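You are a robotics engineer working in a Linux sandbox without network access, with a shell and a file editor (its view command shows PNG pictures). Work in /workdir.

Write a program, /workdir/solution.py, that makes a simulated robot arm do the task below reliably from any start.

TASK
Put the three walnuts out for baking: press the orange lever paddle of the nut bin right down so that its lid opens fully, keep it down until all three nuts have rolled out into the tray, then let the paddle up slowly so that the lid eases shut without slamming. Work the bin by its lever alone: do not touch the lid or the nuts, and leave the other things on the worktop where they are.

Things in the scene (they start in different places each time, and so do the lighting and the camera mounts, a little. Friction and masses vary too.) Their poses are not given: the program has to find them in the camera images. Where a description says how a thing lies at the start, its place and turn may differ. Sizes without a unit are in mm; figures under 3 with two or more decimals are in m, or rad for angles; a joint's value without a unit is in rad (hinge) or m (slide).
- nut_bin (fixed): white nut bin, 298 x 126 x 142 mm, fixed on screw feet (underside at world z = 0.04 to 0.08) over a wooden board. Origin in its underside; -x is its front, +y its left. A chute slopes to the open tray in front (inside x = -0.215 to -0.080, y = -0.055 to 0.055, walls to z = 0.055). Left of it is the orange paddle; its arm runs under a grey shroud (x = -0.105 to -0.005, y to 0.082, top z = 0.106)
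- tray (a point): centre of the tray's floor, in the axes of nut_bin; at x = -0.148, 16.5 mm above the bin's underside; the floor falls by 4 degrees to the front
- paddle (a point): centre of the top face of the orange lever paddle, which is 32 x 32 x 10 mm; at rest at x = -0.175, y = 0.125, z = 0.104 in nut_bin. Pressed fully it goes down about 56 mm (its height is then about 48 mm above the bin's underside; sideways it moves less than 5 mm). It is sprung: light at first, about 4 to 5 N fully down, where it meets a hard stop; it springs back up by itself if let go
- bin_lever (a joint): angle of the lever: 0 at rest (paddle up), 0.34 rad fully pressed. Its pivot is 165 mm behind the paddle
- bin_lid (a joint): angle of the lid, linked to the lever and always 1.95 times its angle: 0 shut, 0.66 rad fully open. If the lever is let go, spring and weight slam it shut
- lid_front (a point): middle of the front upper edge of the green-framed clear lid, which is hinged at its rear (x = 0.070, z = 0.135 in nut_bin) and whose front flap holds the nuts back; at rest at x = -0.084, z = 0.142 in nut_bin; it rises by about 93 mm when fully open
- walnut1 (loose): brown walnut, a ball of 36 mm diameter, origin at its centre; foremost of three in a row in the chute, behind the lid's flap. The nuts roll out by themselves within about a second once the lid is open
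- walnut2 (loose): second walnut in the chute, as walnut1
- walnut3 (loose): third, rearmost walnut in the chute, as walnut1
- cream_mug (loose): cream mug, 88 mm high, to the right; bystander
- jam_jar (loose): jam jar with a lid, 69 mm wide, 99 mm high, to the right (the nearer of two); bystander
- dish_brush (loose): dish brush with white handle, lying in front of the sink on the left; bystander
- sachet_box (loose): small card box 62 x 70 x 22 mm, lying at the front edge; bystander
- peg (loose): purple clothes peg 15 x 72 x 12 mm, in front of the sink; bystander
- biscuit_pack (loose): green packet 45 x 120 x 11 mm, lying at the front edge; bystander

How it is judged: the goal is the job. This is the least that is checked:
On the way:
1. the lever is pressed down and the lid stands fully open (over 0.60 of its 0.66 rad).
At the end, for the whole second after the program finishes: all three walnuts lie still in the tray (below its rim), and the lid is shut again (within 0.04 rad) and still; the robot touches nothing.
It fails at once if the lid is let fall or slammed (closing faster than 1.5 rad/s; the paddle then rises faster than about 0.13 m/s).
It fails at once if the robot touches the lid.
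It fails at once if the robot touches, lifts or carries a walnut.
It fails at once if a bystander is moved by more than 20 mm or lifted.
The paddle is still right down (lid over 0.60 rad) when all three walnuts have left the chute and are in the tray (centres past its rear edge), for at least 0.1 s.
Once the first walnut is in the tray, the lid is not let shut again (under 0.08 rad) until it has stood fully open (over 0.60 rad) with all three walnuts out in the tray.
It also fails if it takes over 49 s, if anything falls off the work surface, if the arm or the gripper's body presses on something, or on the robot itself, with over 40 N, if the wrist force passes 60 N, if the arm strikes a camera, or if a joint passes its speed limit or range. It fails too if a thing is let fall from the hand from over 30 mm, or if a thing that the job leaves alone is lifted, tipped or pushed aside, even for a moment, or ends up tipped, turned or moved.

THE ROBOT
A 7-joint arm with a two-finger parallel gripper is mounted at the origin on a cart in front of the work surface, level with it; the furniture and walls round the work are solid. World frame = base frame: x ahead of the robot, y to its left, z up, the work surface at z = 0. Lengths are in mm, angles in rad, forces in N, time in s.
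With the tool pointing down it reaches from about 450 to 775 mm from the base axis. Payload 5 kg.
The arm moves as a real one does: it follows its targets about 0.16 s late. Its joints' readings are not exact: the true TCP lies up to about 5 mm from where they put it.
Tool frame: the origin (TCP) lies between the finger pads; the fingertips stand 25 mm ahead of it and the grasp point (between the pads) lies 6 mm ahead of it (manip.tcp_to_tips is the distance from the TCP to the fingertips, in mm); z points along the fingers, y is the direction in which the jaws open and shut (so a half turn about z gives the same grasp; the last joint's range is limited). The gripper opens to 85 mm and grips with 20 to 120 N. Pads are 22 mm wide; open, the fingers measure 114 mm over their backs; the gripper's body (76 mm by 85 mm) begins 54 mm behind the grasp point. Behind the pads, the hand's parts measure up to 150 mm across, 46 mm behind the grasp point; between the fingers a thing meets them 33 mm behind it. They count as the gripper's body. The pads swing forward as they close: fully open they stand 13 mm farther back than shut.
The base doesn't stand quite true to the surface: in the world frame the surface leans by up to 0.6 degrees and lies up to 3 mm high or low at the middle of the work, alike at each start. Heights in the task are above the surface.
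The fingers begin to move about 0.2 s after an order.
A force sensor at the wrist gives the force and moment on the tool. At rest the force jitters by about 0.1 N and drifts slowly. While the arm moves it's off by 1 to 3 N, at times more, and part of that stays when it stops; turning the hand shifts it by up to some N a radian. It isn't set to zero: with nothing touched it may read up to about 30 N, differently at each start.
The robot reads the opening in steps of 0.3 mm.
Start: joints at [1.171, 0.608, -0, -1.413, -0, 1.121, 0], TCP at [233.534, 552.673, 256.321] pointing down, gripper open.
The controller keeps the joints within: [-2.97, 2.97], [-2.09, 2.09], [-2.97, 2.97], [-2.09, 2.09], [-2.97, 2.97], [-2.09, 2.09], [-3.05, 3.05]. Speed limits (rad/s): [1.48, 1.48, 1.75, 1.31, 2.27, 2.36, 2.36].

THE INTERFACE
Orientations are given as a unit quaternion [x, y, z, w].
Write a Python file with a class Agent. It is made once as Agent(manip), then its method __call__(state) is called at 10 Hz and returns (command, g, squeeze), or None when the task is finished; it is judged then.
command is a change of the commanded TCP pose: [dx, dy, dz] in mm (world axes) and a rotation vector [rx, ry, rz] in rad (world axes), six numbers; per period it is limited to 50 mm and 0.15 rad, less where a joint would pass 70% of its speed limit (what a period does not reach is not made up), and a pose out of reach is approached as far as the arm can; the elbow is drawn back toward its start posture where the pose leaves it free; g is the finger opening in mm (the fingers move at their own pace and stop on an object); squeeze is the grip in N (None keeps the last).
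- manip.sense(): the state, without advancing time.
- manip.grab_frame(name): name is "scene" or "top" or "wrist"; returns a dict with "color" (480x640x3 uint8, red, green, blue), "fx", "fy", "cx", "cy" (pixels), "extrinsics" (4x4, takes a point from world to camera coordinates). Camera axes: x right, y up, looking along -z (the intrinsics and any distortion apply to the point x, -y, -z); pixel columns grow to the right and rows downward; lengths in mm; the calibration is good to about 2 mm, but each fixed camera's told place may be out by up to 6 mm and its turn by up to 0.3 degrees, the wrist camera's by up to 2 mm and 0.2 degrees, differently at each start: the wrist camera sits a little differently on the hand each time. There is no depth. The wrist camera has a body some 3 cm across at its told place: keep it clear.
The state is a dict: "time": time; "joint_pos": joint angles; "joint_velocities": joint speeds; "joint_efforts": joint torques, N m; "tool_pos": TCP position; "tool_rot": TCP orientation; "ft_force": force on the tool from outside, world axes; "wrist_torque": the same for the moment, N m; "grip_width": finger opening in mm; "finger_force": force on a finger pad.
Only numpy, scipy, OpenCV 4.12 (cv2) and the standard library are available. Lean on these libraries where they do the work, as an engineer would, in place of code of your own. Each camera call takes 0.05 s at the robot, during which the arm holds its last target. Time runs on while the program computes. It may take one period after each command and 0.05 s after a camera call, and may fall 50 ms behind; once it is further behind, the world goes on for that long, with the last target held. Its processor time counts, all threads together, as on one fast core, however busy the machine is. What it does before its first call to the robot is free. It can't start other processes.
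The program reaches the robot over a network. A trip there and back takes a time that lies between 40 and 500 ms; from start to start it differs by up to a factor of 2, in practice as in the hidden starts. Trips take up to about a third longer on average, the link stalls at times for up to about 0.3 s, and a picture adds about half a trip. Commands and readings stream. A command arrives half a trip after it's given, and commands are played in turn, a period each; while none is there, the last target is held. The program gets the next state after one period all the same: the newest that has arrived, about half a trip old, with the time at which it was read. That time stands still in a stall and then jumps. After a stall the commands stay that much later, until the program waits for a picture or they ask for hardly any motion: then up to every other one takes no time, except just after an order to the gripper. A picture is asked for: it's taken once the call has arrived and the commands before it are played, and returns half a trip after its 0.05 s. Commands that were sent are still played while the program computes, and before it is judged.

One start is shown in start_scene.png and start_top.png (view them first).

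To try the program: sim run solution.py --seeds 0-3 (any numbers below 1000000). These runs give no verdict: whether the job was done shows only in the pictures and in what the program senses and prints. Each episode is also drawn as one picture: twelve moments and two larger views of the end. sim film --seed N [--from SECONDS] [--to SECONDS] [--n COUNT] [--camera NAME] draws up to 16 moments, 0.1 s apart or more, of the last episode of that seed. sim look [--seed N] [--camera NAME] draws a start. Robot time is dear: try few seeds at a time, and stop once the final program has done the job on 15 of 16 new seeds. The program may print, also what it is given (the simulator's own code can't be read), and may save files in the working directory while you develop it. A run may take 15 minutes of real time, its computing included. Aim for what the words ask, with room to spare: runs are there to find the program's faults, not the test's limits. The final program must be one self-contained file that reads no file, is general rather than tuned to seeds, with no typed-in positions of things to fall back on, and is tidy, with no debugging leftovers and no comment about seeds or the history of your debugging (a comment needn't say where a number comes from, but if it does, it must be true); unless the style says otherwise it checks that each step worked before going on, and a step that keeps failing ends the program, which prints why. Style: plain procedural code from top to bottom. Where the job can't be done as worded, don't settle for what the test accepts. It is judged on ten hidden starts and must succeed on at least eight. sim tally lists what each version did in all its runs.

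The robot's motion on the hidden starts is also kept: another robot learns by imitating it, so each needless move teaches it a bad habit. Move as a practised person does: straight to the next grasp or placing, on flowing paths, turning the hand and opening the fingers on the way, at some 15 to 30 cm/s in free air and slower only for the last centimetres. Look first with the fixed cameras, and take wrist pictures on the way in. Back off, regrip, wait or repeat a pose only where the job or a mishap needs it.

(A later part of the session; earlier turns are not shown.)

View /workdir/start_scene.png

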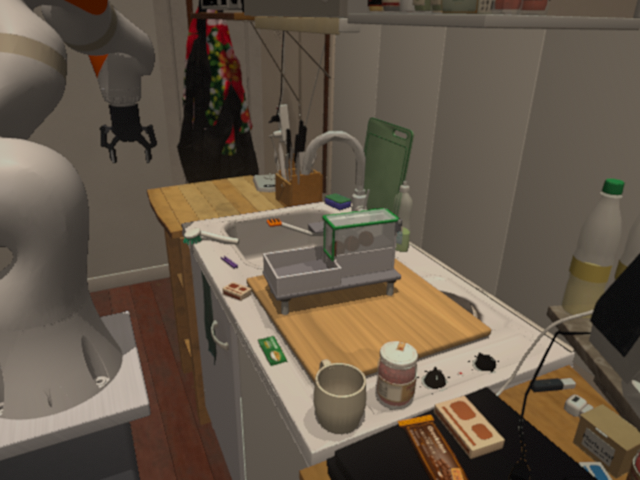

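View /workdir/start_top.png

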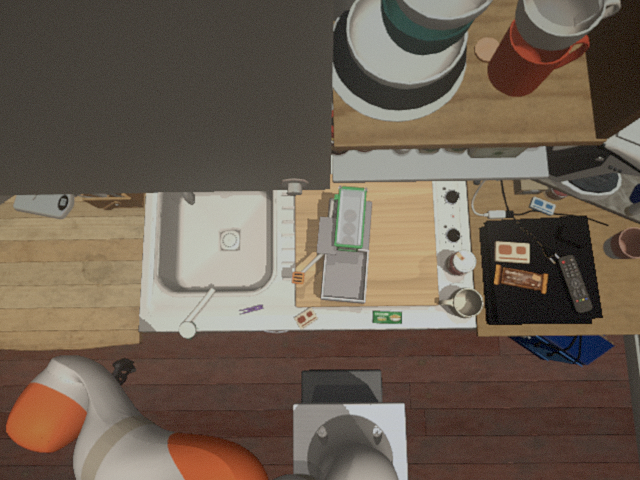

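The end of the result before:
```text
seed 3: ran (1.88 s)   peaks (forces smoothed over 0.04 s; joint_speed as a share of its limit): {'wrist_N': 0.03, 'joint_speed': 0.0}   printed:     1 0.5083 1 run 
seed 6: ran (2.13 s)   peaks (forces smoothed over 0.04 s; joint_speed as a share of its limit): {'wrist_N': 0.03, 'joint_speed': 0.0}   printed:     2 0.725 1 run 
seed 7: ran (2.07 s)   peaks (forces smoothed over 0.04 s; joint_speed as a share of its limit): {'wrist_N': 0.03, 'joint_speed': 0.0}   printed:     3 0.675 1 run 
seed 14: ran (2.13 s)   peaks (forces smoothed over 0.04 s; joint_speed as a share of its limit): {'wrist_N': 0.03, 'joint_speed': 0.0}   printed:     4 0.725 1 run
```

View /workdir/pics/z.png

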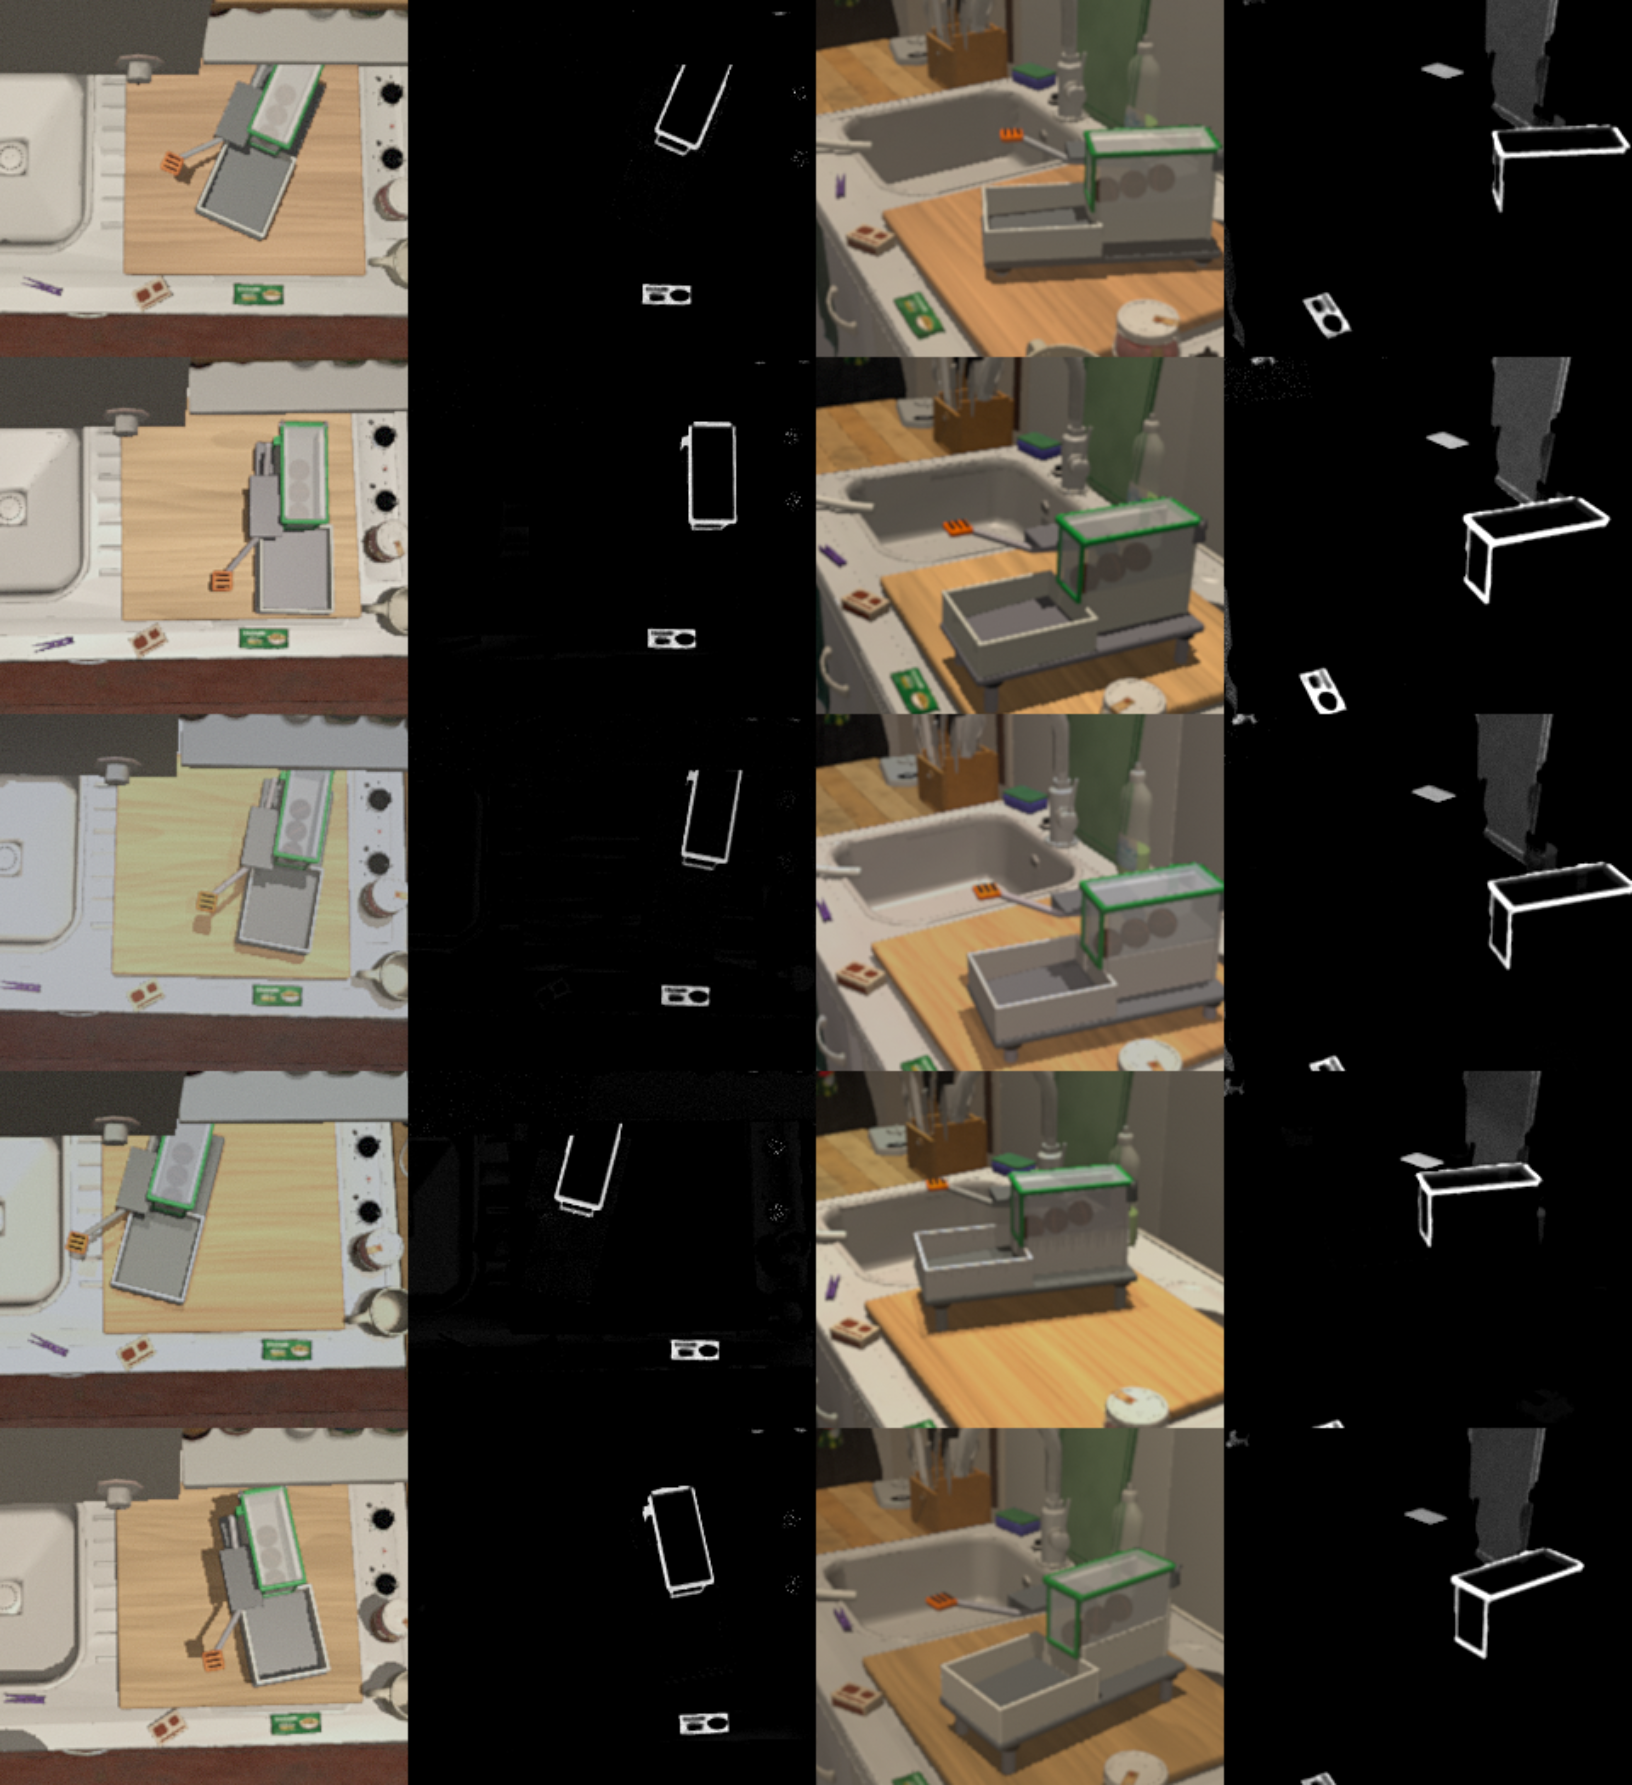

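```bash
cd /workdir; cat > per.py <<'E'
import cv2, numpy as np
from scipy.ndimage import map_coordinates
from scipy.optimize import minimize
from scipy.spatial.transform import Rotation
def project(frame, points):
    e=frame["extrinsics"]; c=np.asarray(points,float)@e[:3,:3].T+e[:3,3]
    return np.stack([frame["cx"]-frame["fx"]*c[...,0]/c[...,2], frame["cy"]+frame["fy"]*c[...,1]/c[...,2]],-1)
def sample(img,px): return map_coordinates(img,[px[...,1],px[...,0]],order=1)
def to_world(pose,p):
    c,s=np.cos(pose[3]),np.sin(pose[3])
    return np.asarray(p)@np.array([[c,s,0],[-s,c,0],[0,0,1]])+pose[:3]
def green(frame):
    r,g,b=cv2.split(frame["color"].astype(np.float32))
    v=(g-np.maximum(r,b))/(g+20)
    v=cv2.morphologyEx(np.maximum(v,0),cv2.MORPH_TOPHAT,np.ones((9,9),np.uint8))
    return np.clip(v/0.3,0,1)
def model(w=32,xr=68,fw=24,fz=72,fx=-82,xf=-81):
    z=139
    top=[(xf,w,z),(xr,w,z),(xr,-w,z),(xf,-w,z),(xf,w,z)]
    flap=[(fx,fw,z),(fx,fw,fz),(fx,-fw,fz),(fx,-fw,z)]
    return np.vstack([np.linspace(a,b,n,endpoint=False) for l,ns in ((top,(30,13,30,13)),(flap,(10,10,10))) for a,b,n in zip(l,l[1:],ns)])
def coarse(frames,gs,M):
    top=frames[0]; cell=3
    xs=np.arange(350,1000,cell); ys=np.arange(-450,500,cell)
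    X,Y=np.meshgrid(xs,ys,indexing='ij')
    px=project(top,np.stack([X,Y,np.full(X.shape,199.)],-1)).astype(np.float32)
    plan=cv2.remap(gs[0],px,None,cv2.INTER_LINEAR)
    best=[]
    for yaw in np.radians(np.arange(-60,61,4)):
        t=np.zeros((65,65),np.float32)
        q=np.round(to_world(np.array([0,0,0,yaw]),M[M[:,2]>138])[:,:2]/cell).astype(int)+32
        t[q[:,0],q[:,1]]=1
        t=cv2.GaussianBlur(t,(0,0),1)
        _,v,_,(j,i)=cv2.minMaxLoc(cv2.matchTemplate(plan,t-t.mean(),cv2.TM_CCORR)/t.sum())
        best.append((v,xs[i+32],ys[j+32],yaw))
    v,x,y,yaw=max(best)
    return v,np.array([x,y,60,yaw])
def refine(frames,gs,M,pose):
    for sig in (4,1.2):
        bl=[cv2.GaussianBlur(g,(0,0),sig) for g in gs]
        f=lambda p:-sum(sample(b,project(fr,to_world(p,M))).mean() for b,fr in zip(bl,frames))
        pose=minimize(f,pose,method='Nelder-Mead',options=dict(initial_simplex=pose+np.vstack([np.zeros(4),np.diag([2,2,2,.015])*sig]),xatol=.2,fatol=1e-4)).x
    return pose
if __name__=='__main__':
    import pickle,time
    np.set_printoptions(precision=2,suppress=True)
    rows=[]
    for k in range(5):
        d=pickle.load(open(f'data/p{k}.pkl','rb')); fr=[d['top'],d['scene']]
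        t=time.process_time();gs=[green(f) for f in fr];M=model()
        v,p=coarse(fr,gs,M);p2=refine(fr,gs,M,p);print(v,p,p2,time.process_time()-t)
        bl=[cv2.GaussianBlur(g,(0,0),1.2) for g in gs]
        def f(q):
            M=model(*q[7:]);return -sum(sample(b,project(f_,to_world(q[:4]+o,M))).mean() for b,f_,o in zip(bl,fr,(np.zeros(4),np.r_[q[4:7]*[1,0,0],0])))
        q=minimize(f,np.r_[p2,0,0,0,32,68,24,72,-82],method='Powell').x;print('   ',q,to_world(p2,[-175,125,104]))
        r=[]
        for f_ in fr:
            c=project(f_,to_world(p2,[-70,30,80])).astype(int)-[90,70]
            im=cv2.resize(f_['color'][c[1]:c[1]+140,c[0]:c[0]+180,::-1],None,fx=3,fy=3,interpolation=cv2.INTER_CUBIC)
            for u in project(f_,to_world(p2,np.vstack([M,[-175,125,104]]))): cv2.circle(im,tuple(np.round((u-c+.5)*3-.5).astype(int)),1,(255,0,255),-1)
            r.append(im)
        rows.append(np.vstack(r))
    cv2.imwrite('pics/z.png',np.hstack(rows[:4]))
E
python3 per.py
```

View /workdir/pics/z.png

```text
0.34699442982673645 [ 704.   -114.     60.     -0.42] [ 709.71 -117.28   45.31   -0.42] 0.04349851100000002
    [ 708.69 -115.61   46.05   -0.41    0.63    0.      0.     35.3    74.14
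   24.13   58.66  -79.03] [601.54  68.6  149.31]
0.4128575026988983 [ 653. -156.   60.    0.] [ 649.92 -151.69   73.23   -0.04] 0.041574426000000164
    [ 648.76 -152.78   74.28   -0.01   -6.42    0.      0.     34.73   75.33
   14.21  139.54  -82.11] [479.45 -20.58 177.23]
0.3576888144016266 [ 686.   -162.     60.     -0.14] [ 687.75 -163.47   61.31   -0.16] 0.03671736500000011
    [ 686.84 -163.19   61.79   -0.16   -2.19    0.      0.     34.91   73.01
   24.09   58.71  -78.68] [534.55 -12.53 165.31]
0.3298737704753876 [698.    15.    60.    -0.28] [696.78  15.37  71.17  -0.28] 0.03839802899999989
    [696.53  16.9   71.38  -0.26  -1.68   0.     0.    35.14  72.33  24.65
  58.21 -78.76] [563.46 184.11 175.17]
0.3895449638366699 [680.   -96.    60.     0.21] [678.42 -95.73  70.35   0.18] 0.034038389
    [675.64 -96.59  70.93   0.16  -0.18   0.     0.    34.84  74.33  29.05
 137.18 -80.29] [484.19  -3.41 174.35]
```

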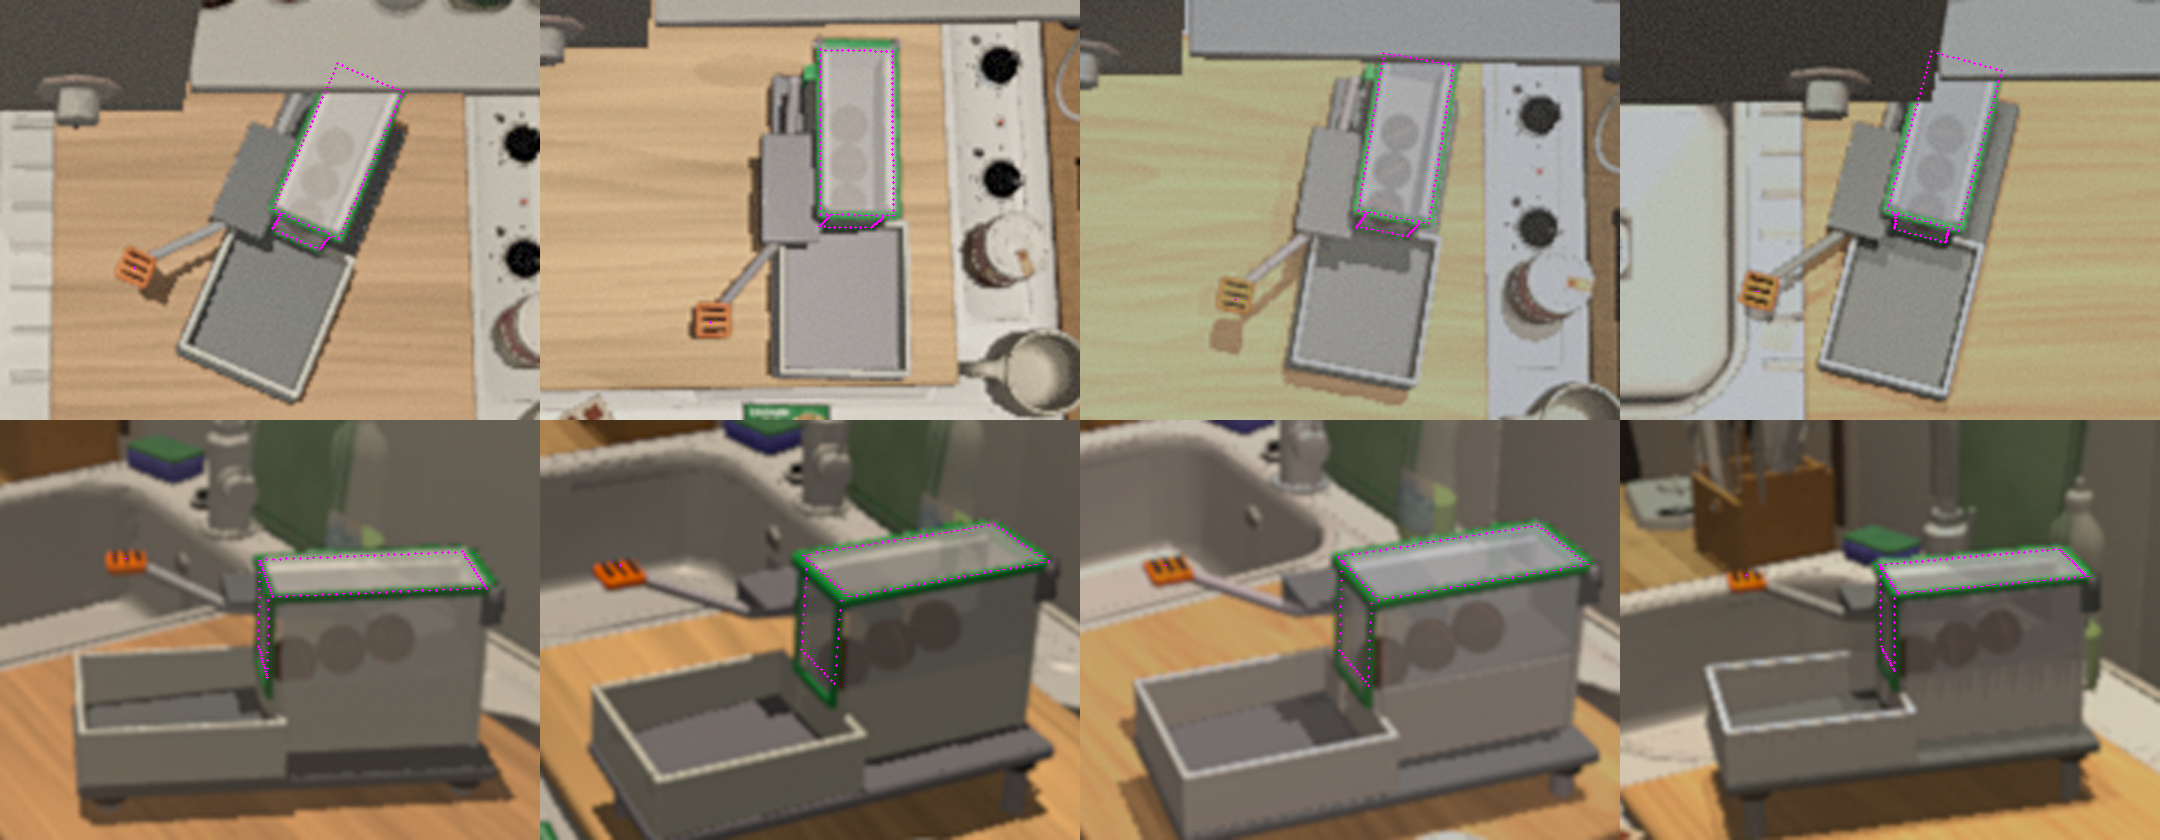

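```bash
cd /workdir; python3 -c "
import pickle,numpy as np,cv2
from per import *
d=pickle.load(open('data/p0.pkl','rb'))
a=cv2.resize(d['scene']['color'][0:280,160:640],None,fx=2,fy=2,interpolation=cv2.INTER_CUBIC)
b=cv2.resize(d['top']['color'][60:340,120:600],None,fx=2,fy=2,interpolation=cv2.INTER_CUBIC)
cv2.imwrite('pics/z.png',np.hstack([a,b])[...,::-1])
"
```

View /workdir/pics/z.png

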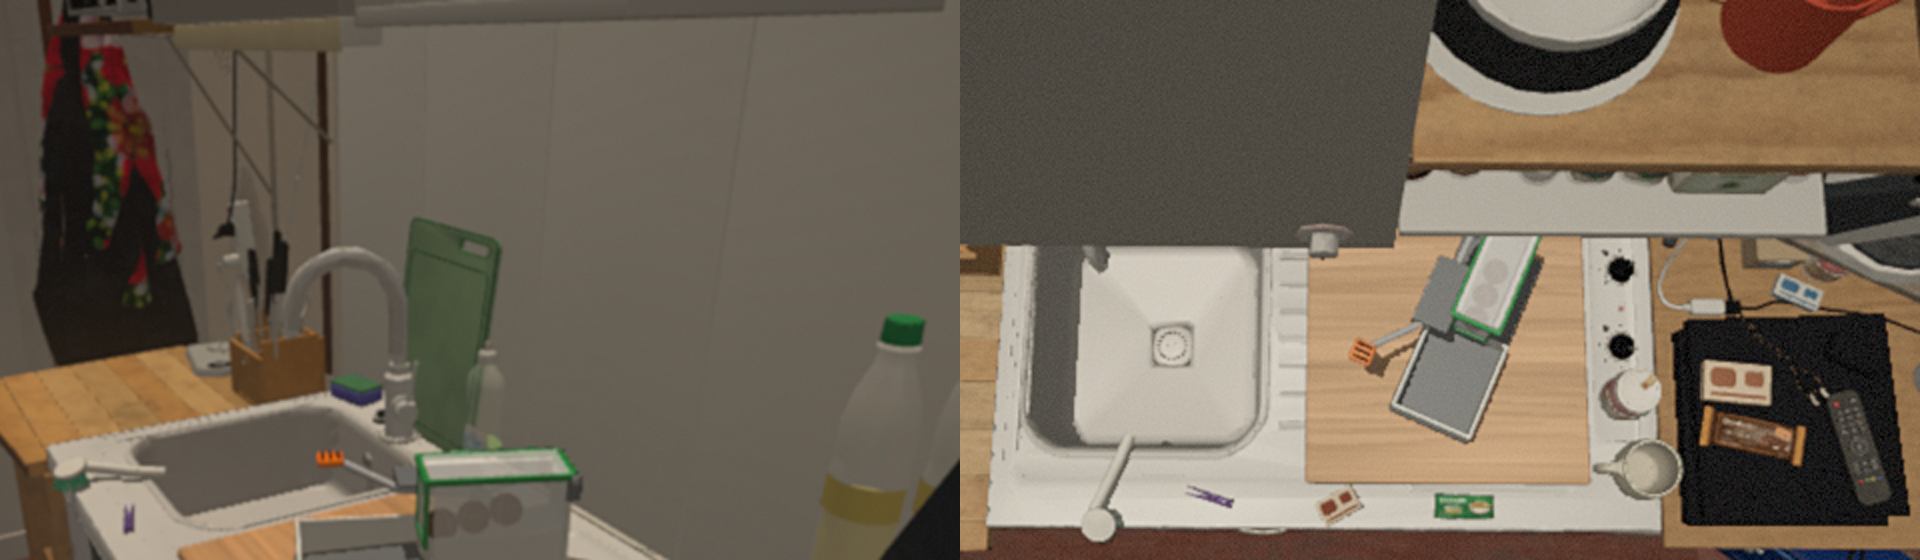

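```bash
cd /workdir; python3 -c "
import pickle,numpy as np,cv2
from per import *
from scipy.optimize import least_squares
d=pickle.load(open('data/p0.pkl','rb'))
def tri(a,b):
    a=np.array(a)/2+[160,0];b=(np.array(b)-[960,0])/2+[120,60]
    r=least_squares(lambda p:np.r_[project(d['scene'],p)-a,project(d['top'],p)-b],[700,0,300]);print(r.x.round(),r.fun.round(1))
tri((292,335),(1100,262)); tri((356,12),(1400,235));tri((340,22),(1395,246))
e=np.linalg.inv(d['top']['extrinsics'])
for u,v in ((301,181),):
  r=e[:3,:3]@[(u-315)/479,-(v-235)/479,-1]
  for z in (600,700,800): print(e[:3,3]+r*(z-e[2,3])/r[2])
"
```

```text
[717. 420. 192.] [-0.5  0.1  0.2 -0.5]
[625.  38. 628.] [-1.4  0.4  0.6 -1.2]
[614.  44. 620.] [ 0.5 -0.1 -0.2  0.4]
[624.60965956 109.37000084 600.        ]
[595.10465099 106.28240235 700.        ]
[565.59964243 103.19480385 800.        ]
```

```bash
cd /workdir; (sed '/^if __name__/,$d' per.py; cat <<'E'
import pickle
def job(m):
    fr=[m.grab_frame('top'),m.grab_frame('scene')]
    gs=[green(f) for f in fr];M=model(35,73,24.3,58.5,-79)
    pose=refine(fr,gs,M,coarse(fr,gs,M)[1]);pad=to_world(pose,[-175,125,104]);print(pose,pad)
    D=dict(fr=fr,pose=pose,log=[],pics=[])
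    s=m.sense();P=s['tool_pos'].copy();R0=Rotation.from_quat(s['tool_rot'])
    lean=np.clip((np.hypot(*pad[:2])-460)/300,0,.2)
    R=Rotation.from_euler('ZYX',[pose[3],-lean,np.pi]);ax=R.as_matrix()[:,2]
    def step(d,r=np.zeros(3)):
        nonlocal P
        P=P+d;s=m.sense();D['log'].append((P.copy(),s));return np.r_[d,r],0,40
    def move(goal,n,rv=np.zeros(3)):
        d=goal-P;u=np.linspace(0,1,n+1);u=(1-np.cos(np.pi*u))/2
        for a in np.diff(u): yield step(d*a,rv*a)
    def pics(*ns): D['pics'].append((m.sense(),{n:m.grab_frame(n) for n in ns}))
    yield from move(to_world(pose,[-190,130,104+45])-25*ax,28,(R*R0.inv()).as_rotvec())
    pics('wrist');pics('wrist','scene')
    yield from move(pad+[0,0,12]-25*ax,6)
    for i in range(5): yield step(np.zeros(3))
    pics('wrist')
    f0=m.sense()['ft_force'][2]
    for i in range(19): yield step(np.array([0,0,-3.]))
    for i in range(70):
        if m.sense()['ft_force'][2]-f0>11: break
        yield step(np.array([0,0,-.3]))
    for i in range(10): yield step(np.zeros(3))
    pics('wrist','scene','top')
    for i in range(26): yield step(np.array([0,0,3.]))
    for i in range(6): yield step(np.zeros(3))
    pics('wrist','scene','top')
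    pickle.dump(D,open('/workdir/data/e0.pkl','wb'))
class Agent:
    def __init__(s,m): s.g=job(m)
    def __call__(s,st): return next(s.g,None)
E
) > ex.py; sim run ex.py --seeds 0
python3 -c "
import pickle,numpy as np,cv2
np.set_printoptions(precision=1,suppress=True,linewidth=200)
D=pickle.load(open('data/e0.pkl','rb'))
for P,s in D['log'][20:]: print('%.2f'%s['time'],P,s['tool_pos'],s['ft_force'],s['grip_width'],s['finger_force'])
ims=[f['color'] for s,d in D['pics'] for f in d.values()][1:]
cv2.imwrite('pics/z.png',np.vstack([np.hstack(ims[i:i+3]) for i in (0,3,6)])[...,::-1])
"
```

View /workdir/pics/z.png

```text
seed 0: ran (21.24 s)
  peaks (forces smoothed over 0.04 s; joint_speed as a share of its limit): {'wrist_N': 19.26, 'joint_speed': 0.29}
  printed:
    [ 7.09081209e+02 -1.15919948e+02  4.62548900e+01 -4.15642547e-01] [599.45345422  69.09830921 150.25489005]
seed 0 drawn, picture: /workdir/pics/film_6_0.png
1 run
2.72 [532.  150.7 225.1] [439.4 277.3 234.8] [  5.4  10.4 -16.1] 0.0 0.0
2.78 [545.1 133.1 223.7] [452.  260.2 233.5] [  6.6   8.6 -16.6] 0.0 0.0
2.90 [556.4 117.8 222.6] [473.6 231.2 231.3] [  5.7   7.5 -14.3] 0.0 0.0
3.01 [565.9 105.1 221.6] [492.5 205.4 229.3] [  3.5   6.7 -14.3] 0.0 0.0
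3.10 [573.4  94.9 220.8] [507.6 184.9 227.7] [  6.    9.4 -14.1] 0.0 0.0
3.17 [578.8  87.6 220.2] [518.  170.8 226.6] [  4.5   8.  -15.6] 0.0 0.0
3.28 [582.1  83.2 219.9] [534.6 148.2 224.9] [  5.7   7.6 -15. ] 0.0 0.0
3.41 [583.2  81.7 219.8] [550.  127.2 223.3] [  4.3   7.5 -14.4] 0.0 0.0
4.81 [584.   81.  217.5] [583.2  81.7 219.8] [  4.8   8.4 -14.8] 0.0 0.0
4.89 [586.1  79.1 211.5] [583.2  81.7 219.8] [  5.    8.6 -15. ] 0.0 0.0
5.01 [589.1  76.4 203.3] [583.2  81.7 219.8] [  4.9   8.5 -14.8] 0.0 0.0
5.10 [592.   73.8 195. ] [583.2  81.7 219.7] [  4.8   8.5 -14.7] 0.0 0.0
5.19 [594.1  71.8 189. ] [583.4  81.6 219.2] [  4.7   8.  -14.6] 0.0 0.0
5.30 [594.9  71.1 186.8] [584.4  80.8 216.7] [  5.1   8.5 -14.5] 0.0 0.0
5.37 [594.9  71.1 186.8] [585.5  79.7 213.5] [  4.8   8.5 -13.8] 0.0 0.0
5.50 [594.9  71.1 186.8] [588.5  77.  205. ] [  4.3   8.  -14.5] 0.0 0.0
5.61 [594.9  71.1 186.8] [591.2  74.5 197.4] [  5.1   8.7 -14.5] 0.0 0.0
5.70 [594.9  71.1 186.8] [593.   72.8 192.1] [  5.    8.  -14.9] 0.0 0.0
5.81 [594.9  71.1 186.8] [594.2  71.6 188.5] [  5.3   8.6 -15.1] 0.0 0.0
6.33 [594.9  71.1 183.8] [594.9  71.1 186.8] [  5.1   8.3 -14.8] 0.0 0.0
6.42 [594.9  71.1 180.8] [594.9  71.1 186.8] [  4.9   8.3 -15. ] 0.0 0.0
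6.53 [594.9  71.1 177.8] [594.9  71.1 186.8] [  4.9   8.4 -14.9] 0.0 0.0
6.60 [594.9  71.1 174.8] [594.9  71.1 186.8] [  5.    8.3 -14.6] 0.0 0.0
6.75 [594.9  71.1 171.8] [594.9  71.1 185.3] [  5.1   8.4 -14.2] 0.0 0.0
6.84 [594.9  71.1 168.8] [594.9  71.1 183.3] [  5.    8.3 -14.8] 0.0 0.0
6.94 [594.9  71.1 165.8] [594.9  71.1 181. ] [  4.9   8.4 -14.4] 0.0 0.0
7.04 [594.9  71.1 162.8] [594.9  71.1 178.4] [  5.    8.2 -14.4] 0.0 0.0
7.14 [594.9  71.1 159.8] [594.9  71.1 175.5] [  4.8   8.5 -13.4] 0.0 0.3468683094251901
7.25 [594.9  71.1 156.8] [594.8  71.2 172.3] [  1.8   9.9 -12. ] -0.0 1.6081062331795692
7.35 [594.9  71.1 153.8] [594.8  71.2 169.4] [  2.4   9.8 -11. ] -0.0 1.6585941798985004
7.43 [594.9  71.1 150.8] [594.8  71.2 166.9] [  1.8   9.9 -11.3] -0.0 1.7176661873236299
7.53 [594.9  71.1 147.8] [594.8  71.2 164.1] [  1.9  10.2 -11.3] -0.0 1.7767272144556046
7.65 [594.9  71.1 144.8] [594.8  71.2 160.3] [  1.3   9.9 -11.2] -0.0 1.883543785661459
7.73 [594.9  71.1 141.8] [594.8  71.2 157.8] [  1.4  10.7 -11.1] -0.0 1.9387320522218943
7.81 [594.9  71.1 138.8] [594.7  71.3 155.7] [  1.5  10.6 -11.4] -0.0 1.987410206347704
7.94 [594.9  71.1 135.8] [594.7  71.3 152. ] [  0.9  11.  -10.8] -0.0 2.0787160377949476
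8.03 [594.9  71.1 132.8] [594.7  71.3 149.5] [  1.2  10.6 -11.2] -0.0 2.1078725438565016
8.13 [594.9  71.1 129.8] [594.8  71.2 146.4] [  2.6   9.6 -11.1] -0.0 2.048775558359921
8.24 [594.9  71.1 129.5] [594.9  71.2 143.2] [  3.5   9.3 -10.3] -0.0 2.0391570939682424
8.35 [594.9  71.1 129.2] [595.   71.2 140. ] [ 4.3  8.1 -9.7] -0.0 2.1519362612161785
8.45 [594.9  71.1 128.9] [595.2  71.1 137.1] [ 5.8  8.1 -9.7] -0.0 2.105916060972959
8.53 [594.9  71.1 128.6] [595.3  71.1 134.9] [ 7.   7.7 -9.9] -0.0 2.0473499363288283
8.63 [594.9  71.1 128.3] [595.3  71.  131.9] [  7.8   6.8 -10.5] -0.0 2.007472417317331
8.75 [594.9  71.1 128. ] [595.3  71.1 130.4] [ 7.9  7.3 -9.9] -0.0 1.9920657807961106
8.84 [594.9  71.1 127.7] [595.4  71.1 129.8] [ 7.8  7.2 -9.7] -0.0 1.9847688730806112
8.95 [594.9  71.1 127.4] [595.4  71.  129.3] [ 7.3  7.1 -9.5] -0.0 1.9909597048535943
9.04 [594.9  71.1 127.1] [595.4  71.  129. ] [ 7.4  7.1 -9.4] -0.0 2.0299759972840548
9.13 [594.9  71.1 126.8] [595.4  71.  128.7] [ 7.6  7.  -9.5] -0.0 1.998381963931024
9.24 [594.9  71.1 126.5] [595.4  71.  128.4] [ 7.3  7.1 -9.5] -0.0 2.0321167493239045
9.34 [594.9  71.1 126.2] [595.4  71.  128.1] [ 7.7  7.1 -9.5] -0.0 2.0231088576838374
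9.40 [594.9  71.1 125.9] [595.4  71.  127.9] [ 7.7  7.  -9.4] -0.0 2.0310271298512816
9.49 [594.9  71.1 125.6] [595.4  71.  127.7] [ 7.5  6.9 -9.6] -0.0 2.0176000613719225
9.65 [594.9  71.1 125.3] [595.4  71.  127.2] [ 7.6  6.6 -9.3] -0.0 2.026497912593186
9.72 [594.9  71.1 125. ] [595.4  71.  127. ] [ 7.5  6.8 -9.7] -0.0 2.0302151748910546
9.83 [594.9  71.1 124.7] [595.4  71.  126.7] [ 7.4  6.8 -9.3] -0.0 2.0679976232349873
9.93 [594.9  71.1 124.4] [595.4  71.  126.4] [ 7.2  7.  -9.4] -0.0 2.047868985682726
10.05 [594.9  71.1 124.1] [595.4  71.  126. ] [ 7.5  6.8 -9.4] -0.0 2.0411309972405434
10.15 [594.9  71.1 123.8] [595.4  71.  125.7] [ 7.6  7.1 -9.4] -0.0 2.0801063301041722
10.24 [594.9  71.1 123.5] [595.4  71.  125.4] [ 7.5  7.  -9. ] -0.0 2.0578652434051037
10.35 [594.9  71.1 123.2] [595.4  71.  125.1] [ 7.7  6.7 -9.4] -0.0 2.055835830979049
10.45 [594.9  71.1 122.9] [595.4  71.  124.8] [ 7.4  7.2 -9.4] -0.0 2.0781066175550222
10.54 [594.9  71.1 122.6] [595.4  71.  124.5] [ 7.8  7.1 -9.1] -0.0 2.0643454743549228
10.61 [594.9  71.1 122.3] [595.4  71.  124.3] [ 7.5  6.8 -9.3] -0.0 2.066898252815008
10.75 [594.9  71.1 122. ] [595.4  71.  123.9] [ 7.2  7.1 -9.1] -0.0 2.0954930456355214
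10.82 [594.9  71.1 121.7] [595.4  71.  123.7] [ 7.6  6.8 -9.2] -0.0 2.0752957742661238
10.91 [594.9  71.1 121.4] [595.4  71.  123.4] [ 8.   7.1 -9.1] -0.0 2.0786936581134796
11.04 [594.9  71.1 121.1] [595.4  71.  123. ] [ 7.5  7.2 -9.2] -0.0 2.1168419625610113
11.11 [594.9  71.1 120.8] [595.4  71.  122.8] [ 7.2  7.1 -9.3] -0.0 2.105264696292579
11.23 [594.9  71.1 120.5] [595.4  71.  122.5] [ 7.5  7.3 -9.4] -0.0 2.1069975569844246
11.34 [594.9  71.1 120.2] [595.4  71.  122.1] [ 7.3  7.3 -9.5] -0.0 2.133037419989705
11.44 [594.9  71.1 119.9] [595.4  71.  121.8] [ 7.4  7.  -9.5] -0.0 2.118169949389994
11.52 [594.9  71.1 119.6] [595.4  71.  121.6] [ 7.3  7.2 -9.2] -0.0 2.1134654944762588
11.65 [594.9  71.1 119.3] [595.4  71.  121.2] [ 7.5  7.3 -8.9] -0.0 2.116206167265773
11.74 [594.9  71.1 119. ] [595.4  71.  120.9] [ 7.5  7.  -9.2] -0.0 2.1206834446638823
11.83 [594.9  71.1 118.7] [595.4  71.1 120.7] [ 7.5  7.1 -9.3] -0.0 2.136914050206542
11.91 [594.9  71.1 118.4] [595.4  71.1 120.4] [ 7.5  7.  -8.9] -0.0 2.154877921566367
12.03 [594.9  71.1 118.1] [595.4  71.  120.1] [ 7.6  6.9 -9.2] -0.0 2.143030073493719
12.14 [594.9  71.1 117.8] [595.4  71.1 119.8] [ 7.8  7.1 -9.4] -0.0 2.1308372542262077
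12.22 [594.9  71.1 117.5] [595.4  71.  119.5] [ 7.3  7.4 -9.1] -0.0 2.160728769376874
12.33 [594.9  71.1 117.2] [595.4  71.  119.2] [ 7.7  7.3 -8.8] -0.0 2.1487442404031754
12.45 [594.9  71.1 116.9] [595.4  71.  118.8] [ 7.3  6.9 -9. ] -0.0 2.144192336127162
12.54 [594.9  71.1 116.6] [595.4  71.  118.5] [ 7.5  6.9 -9.2] -0.0 2.144735511392355
12.63 [594.9  71.1 116.3] [595.4  71.  118.3] [ 7.3  7.1 -8.7] -0.0 2.16096100397408
12.71 [594.9  71.1 116. ] [595.4  71.  118. ] [ 7.5  7.  -8.9] -0.0 2.171131381765008
12.84 [594.9  71.1 115.7] [595.4  71.  117.7] [ 7.3  6.8 -7.3] -0.0 2.858626451343298
12.93 [594.9  71.1 115.4] [595.4  71.  117.5] [ 7.   6.6 -6. ] -0.0 3.613176718354225
13.05 [594.9  71.1 115.4] [595.5  71.  117.2] [ 6.6  6.3 -3.6] -0.0 4.753606673330069
13.15 [594.9  71.1 115.4] [595.5  71.  116.9] [ 6.5  6.1 -1.8] -0.0 5.675422847270966
13.19 [594.9  71.1 115.4] [595.5  71.  116.8] [ 6.2  6.3 -1. ] -0.0 6.062028966844082
13.34 [594.9  71.1 115.4] [595.6  71.  116.5] [5.3 6.  1.9] -0.0 7.460031397640705
13.43 [594.9  71.1 115.4] [595.6  71.  116.3] [4.6 5.9 3.6] -0.0 8.231840282678604
13.54 [594.9  71.1 115.4] [595.7  71.  116.2] [4.4 5.6 4.2] -0.0 8.64675521850586
13.65 [594.9  71.1 115.4] [595.7  71.  116.1] [4.5 5.9 4.4] -0.0 8.772016055881977
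13.73 [594.9  71.1 115.4] [595.7  71.  116.1] [4.7 5.7 4.7] -0.0 8.803017251193523
13.81 [594.9  71.1 115.4] [595.7  71.  116.1] [4.2 5.7 4.5] -0.0 8.813852369785309
13.89 [594.9  71.1 115.4] [595.7  71.  116.1] [4.6 5.7 4.3] -0.0 8.818517848849297
15.29 [594.9  71.1 118.4] [595.7  71.  116.1] [4.4 5.9 4.5] -0.0 8.81679430603981
15.41 [594.9  71.1 121.4] [595.7  71.  116.1] [4.6 5.5 4.7] -0.0 8.816533908247948
15.52 [594.9  71.1 124.4] [595.7  71.  116.1] [4.3 5.4 4.6] -0.0 8.816368617117405
15.61 [594.9  71.1 127.4] [595.6  70.9 116.2] [4.5 5.5 3.7] -0.0 8.538429625332355
15.68 [594.9  71.1 130.4] [595.6  71.  116.8] [ 5.6  6.1 -1. ] -0.0 6.251932997256517
15.81 [594.9  71.1 133.4] [595.3  71.  118.4] [ 6.4  7.1 -9.7] -0.0 2.1448589488863945
15.92 [594.9  71.1 136.4] [595.1  71.1 120.6] [  4.    8.9 -10.6] -0.0 2.3142707627266645
16.02 [594.9  71.1 139.4] [594.8  71.2 123.2] [  0.9  10.2 -10.9] -0.0 2.5003796629607677
16.10 [594.9  71.1 142.4] [594.6  71.3 125.5] [ -0.6  11.5 -11.1] -0.0 2.6496813353151083
16.18 [594.9  71.1 145.4] [594.6  71.3 127.7] [ -1.1  11.  -11.2] -0.0 2.5865475414320827
16.31 [594.9  71.1 148.4] [594.6  71.3 131.7] [ -0.9  10.1 -11.1] -0.0 2.5007699662819505
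16.40 [594.9  71.1 151.4] [594.6  71.3 134.4] [ -1.2  10.1 -11.2] -0.0 2.4416812509298325
16.51 [594.9  71.1 154.4] [594.6  71.2 137.7] [ -0.1  10.6 -11.1] -0.0 2.349403363186866
16.61 [594.9  71.1 157.4] [594.6  71.2 140.7] [  0.1  10.2 -11.5] -0.0 2.25612930895295
16.72 [594.9  71.1 160.4] [594.7  71.2 144. ] [  0.6  10.4 -11.5] -0.0 2.0019948366098106
16.82 [594.9  71.1 163.4] [594.7  71.2 147. ] [  1.2   9.7 -11.5] -0.0 1.9315940304659307
16.92 [594.9  71.1 166.4] [594.7  71.2 150. ] [  1.2   9.2 -11.8] -0.0 1.8645155592821538
16.99 [594.9  71.1 169.4] [594.7  71.2 152.2] [  1.2   8.9 -11.5] -0.0 1.8201641784980893
17.12 [594.9  71.1 172.4] [594.7  71.2 156. ] [  1.5   9.1 -11.2] -0.0 1.7202122462913394
17.17 [594.9  71.1 175.4] [594.7  71.1 157.5] [  1.6   8.7 -11.4] -0.0 1.66918087285012
17.27 [594.9  71.1 178.4] [594.8  71.1 160.8] [  2.8   8.  -11.9] -0.0 1.5360975544899702
17.41 [594.9  71.1 181.4] [594.9  71.  164.8] [  4.3   6.9 -12.6] -0.0 1.3309064833447337
17.51 [594.9  71.1 184.4] [595.   71.  167.9] [  5.7   5.8 -12.9] -0.0 1.1501651303842664
17.58 [594.9  71.1 187.4] [595.1  71.  170.1] [  6.1   6.9 -12.8] -0.0 1.0925357043743134
17.71 [594.9  71.1 190.4] [595.1  71.  173.9] [  5.9   7.2 -12.8] -0.0 1.0115668829530478
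17.80 [594.9  71.1 193.4] [595.   71.1 176.6] [  4.8   8.6 -14.4] 0.0 0.0
17.90 [594.9  71.1 193.4] [594.9  71.1 179.5] [  5.1   8.8 -14.9] 0.0 0.0
18.02 [594.9  71.1 193.4] [594.9  71.1 183. ] [  4.5   8.5 -15. ] 0.0 0.0
18.10 [594.9  71.1 193.4] [594.9  71.1 185.5] [  4.8   8.1 -14.8] 0.0 0.0
18.18 [594.9  71.1 193.4] [594.9  71.1 188. ] [  4.8   7.9 -15.2] 0.0 0.0
18.28 [594.9  71.1 193.4] [594.9  71.1 190.9] [  5.4   8.2 -14.6] 0.0 0.0
18.38 [594.9  71.1 193.4] [594.9  71.1 192.4] [  5.    8.4 -14.2] 0.0 0.0
```

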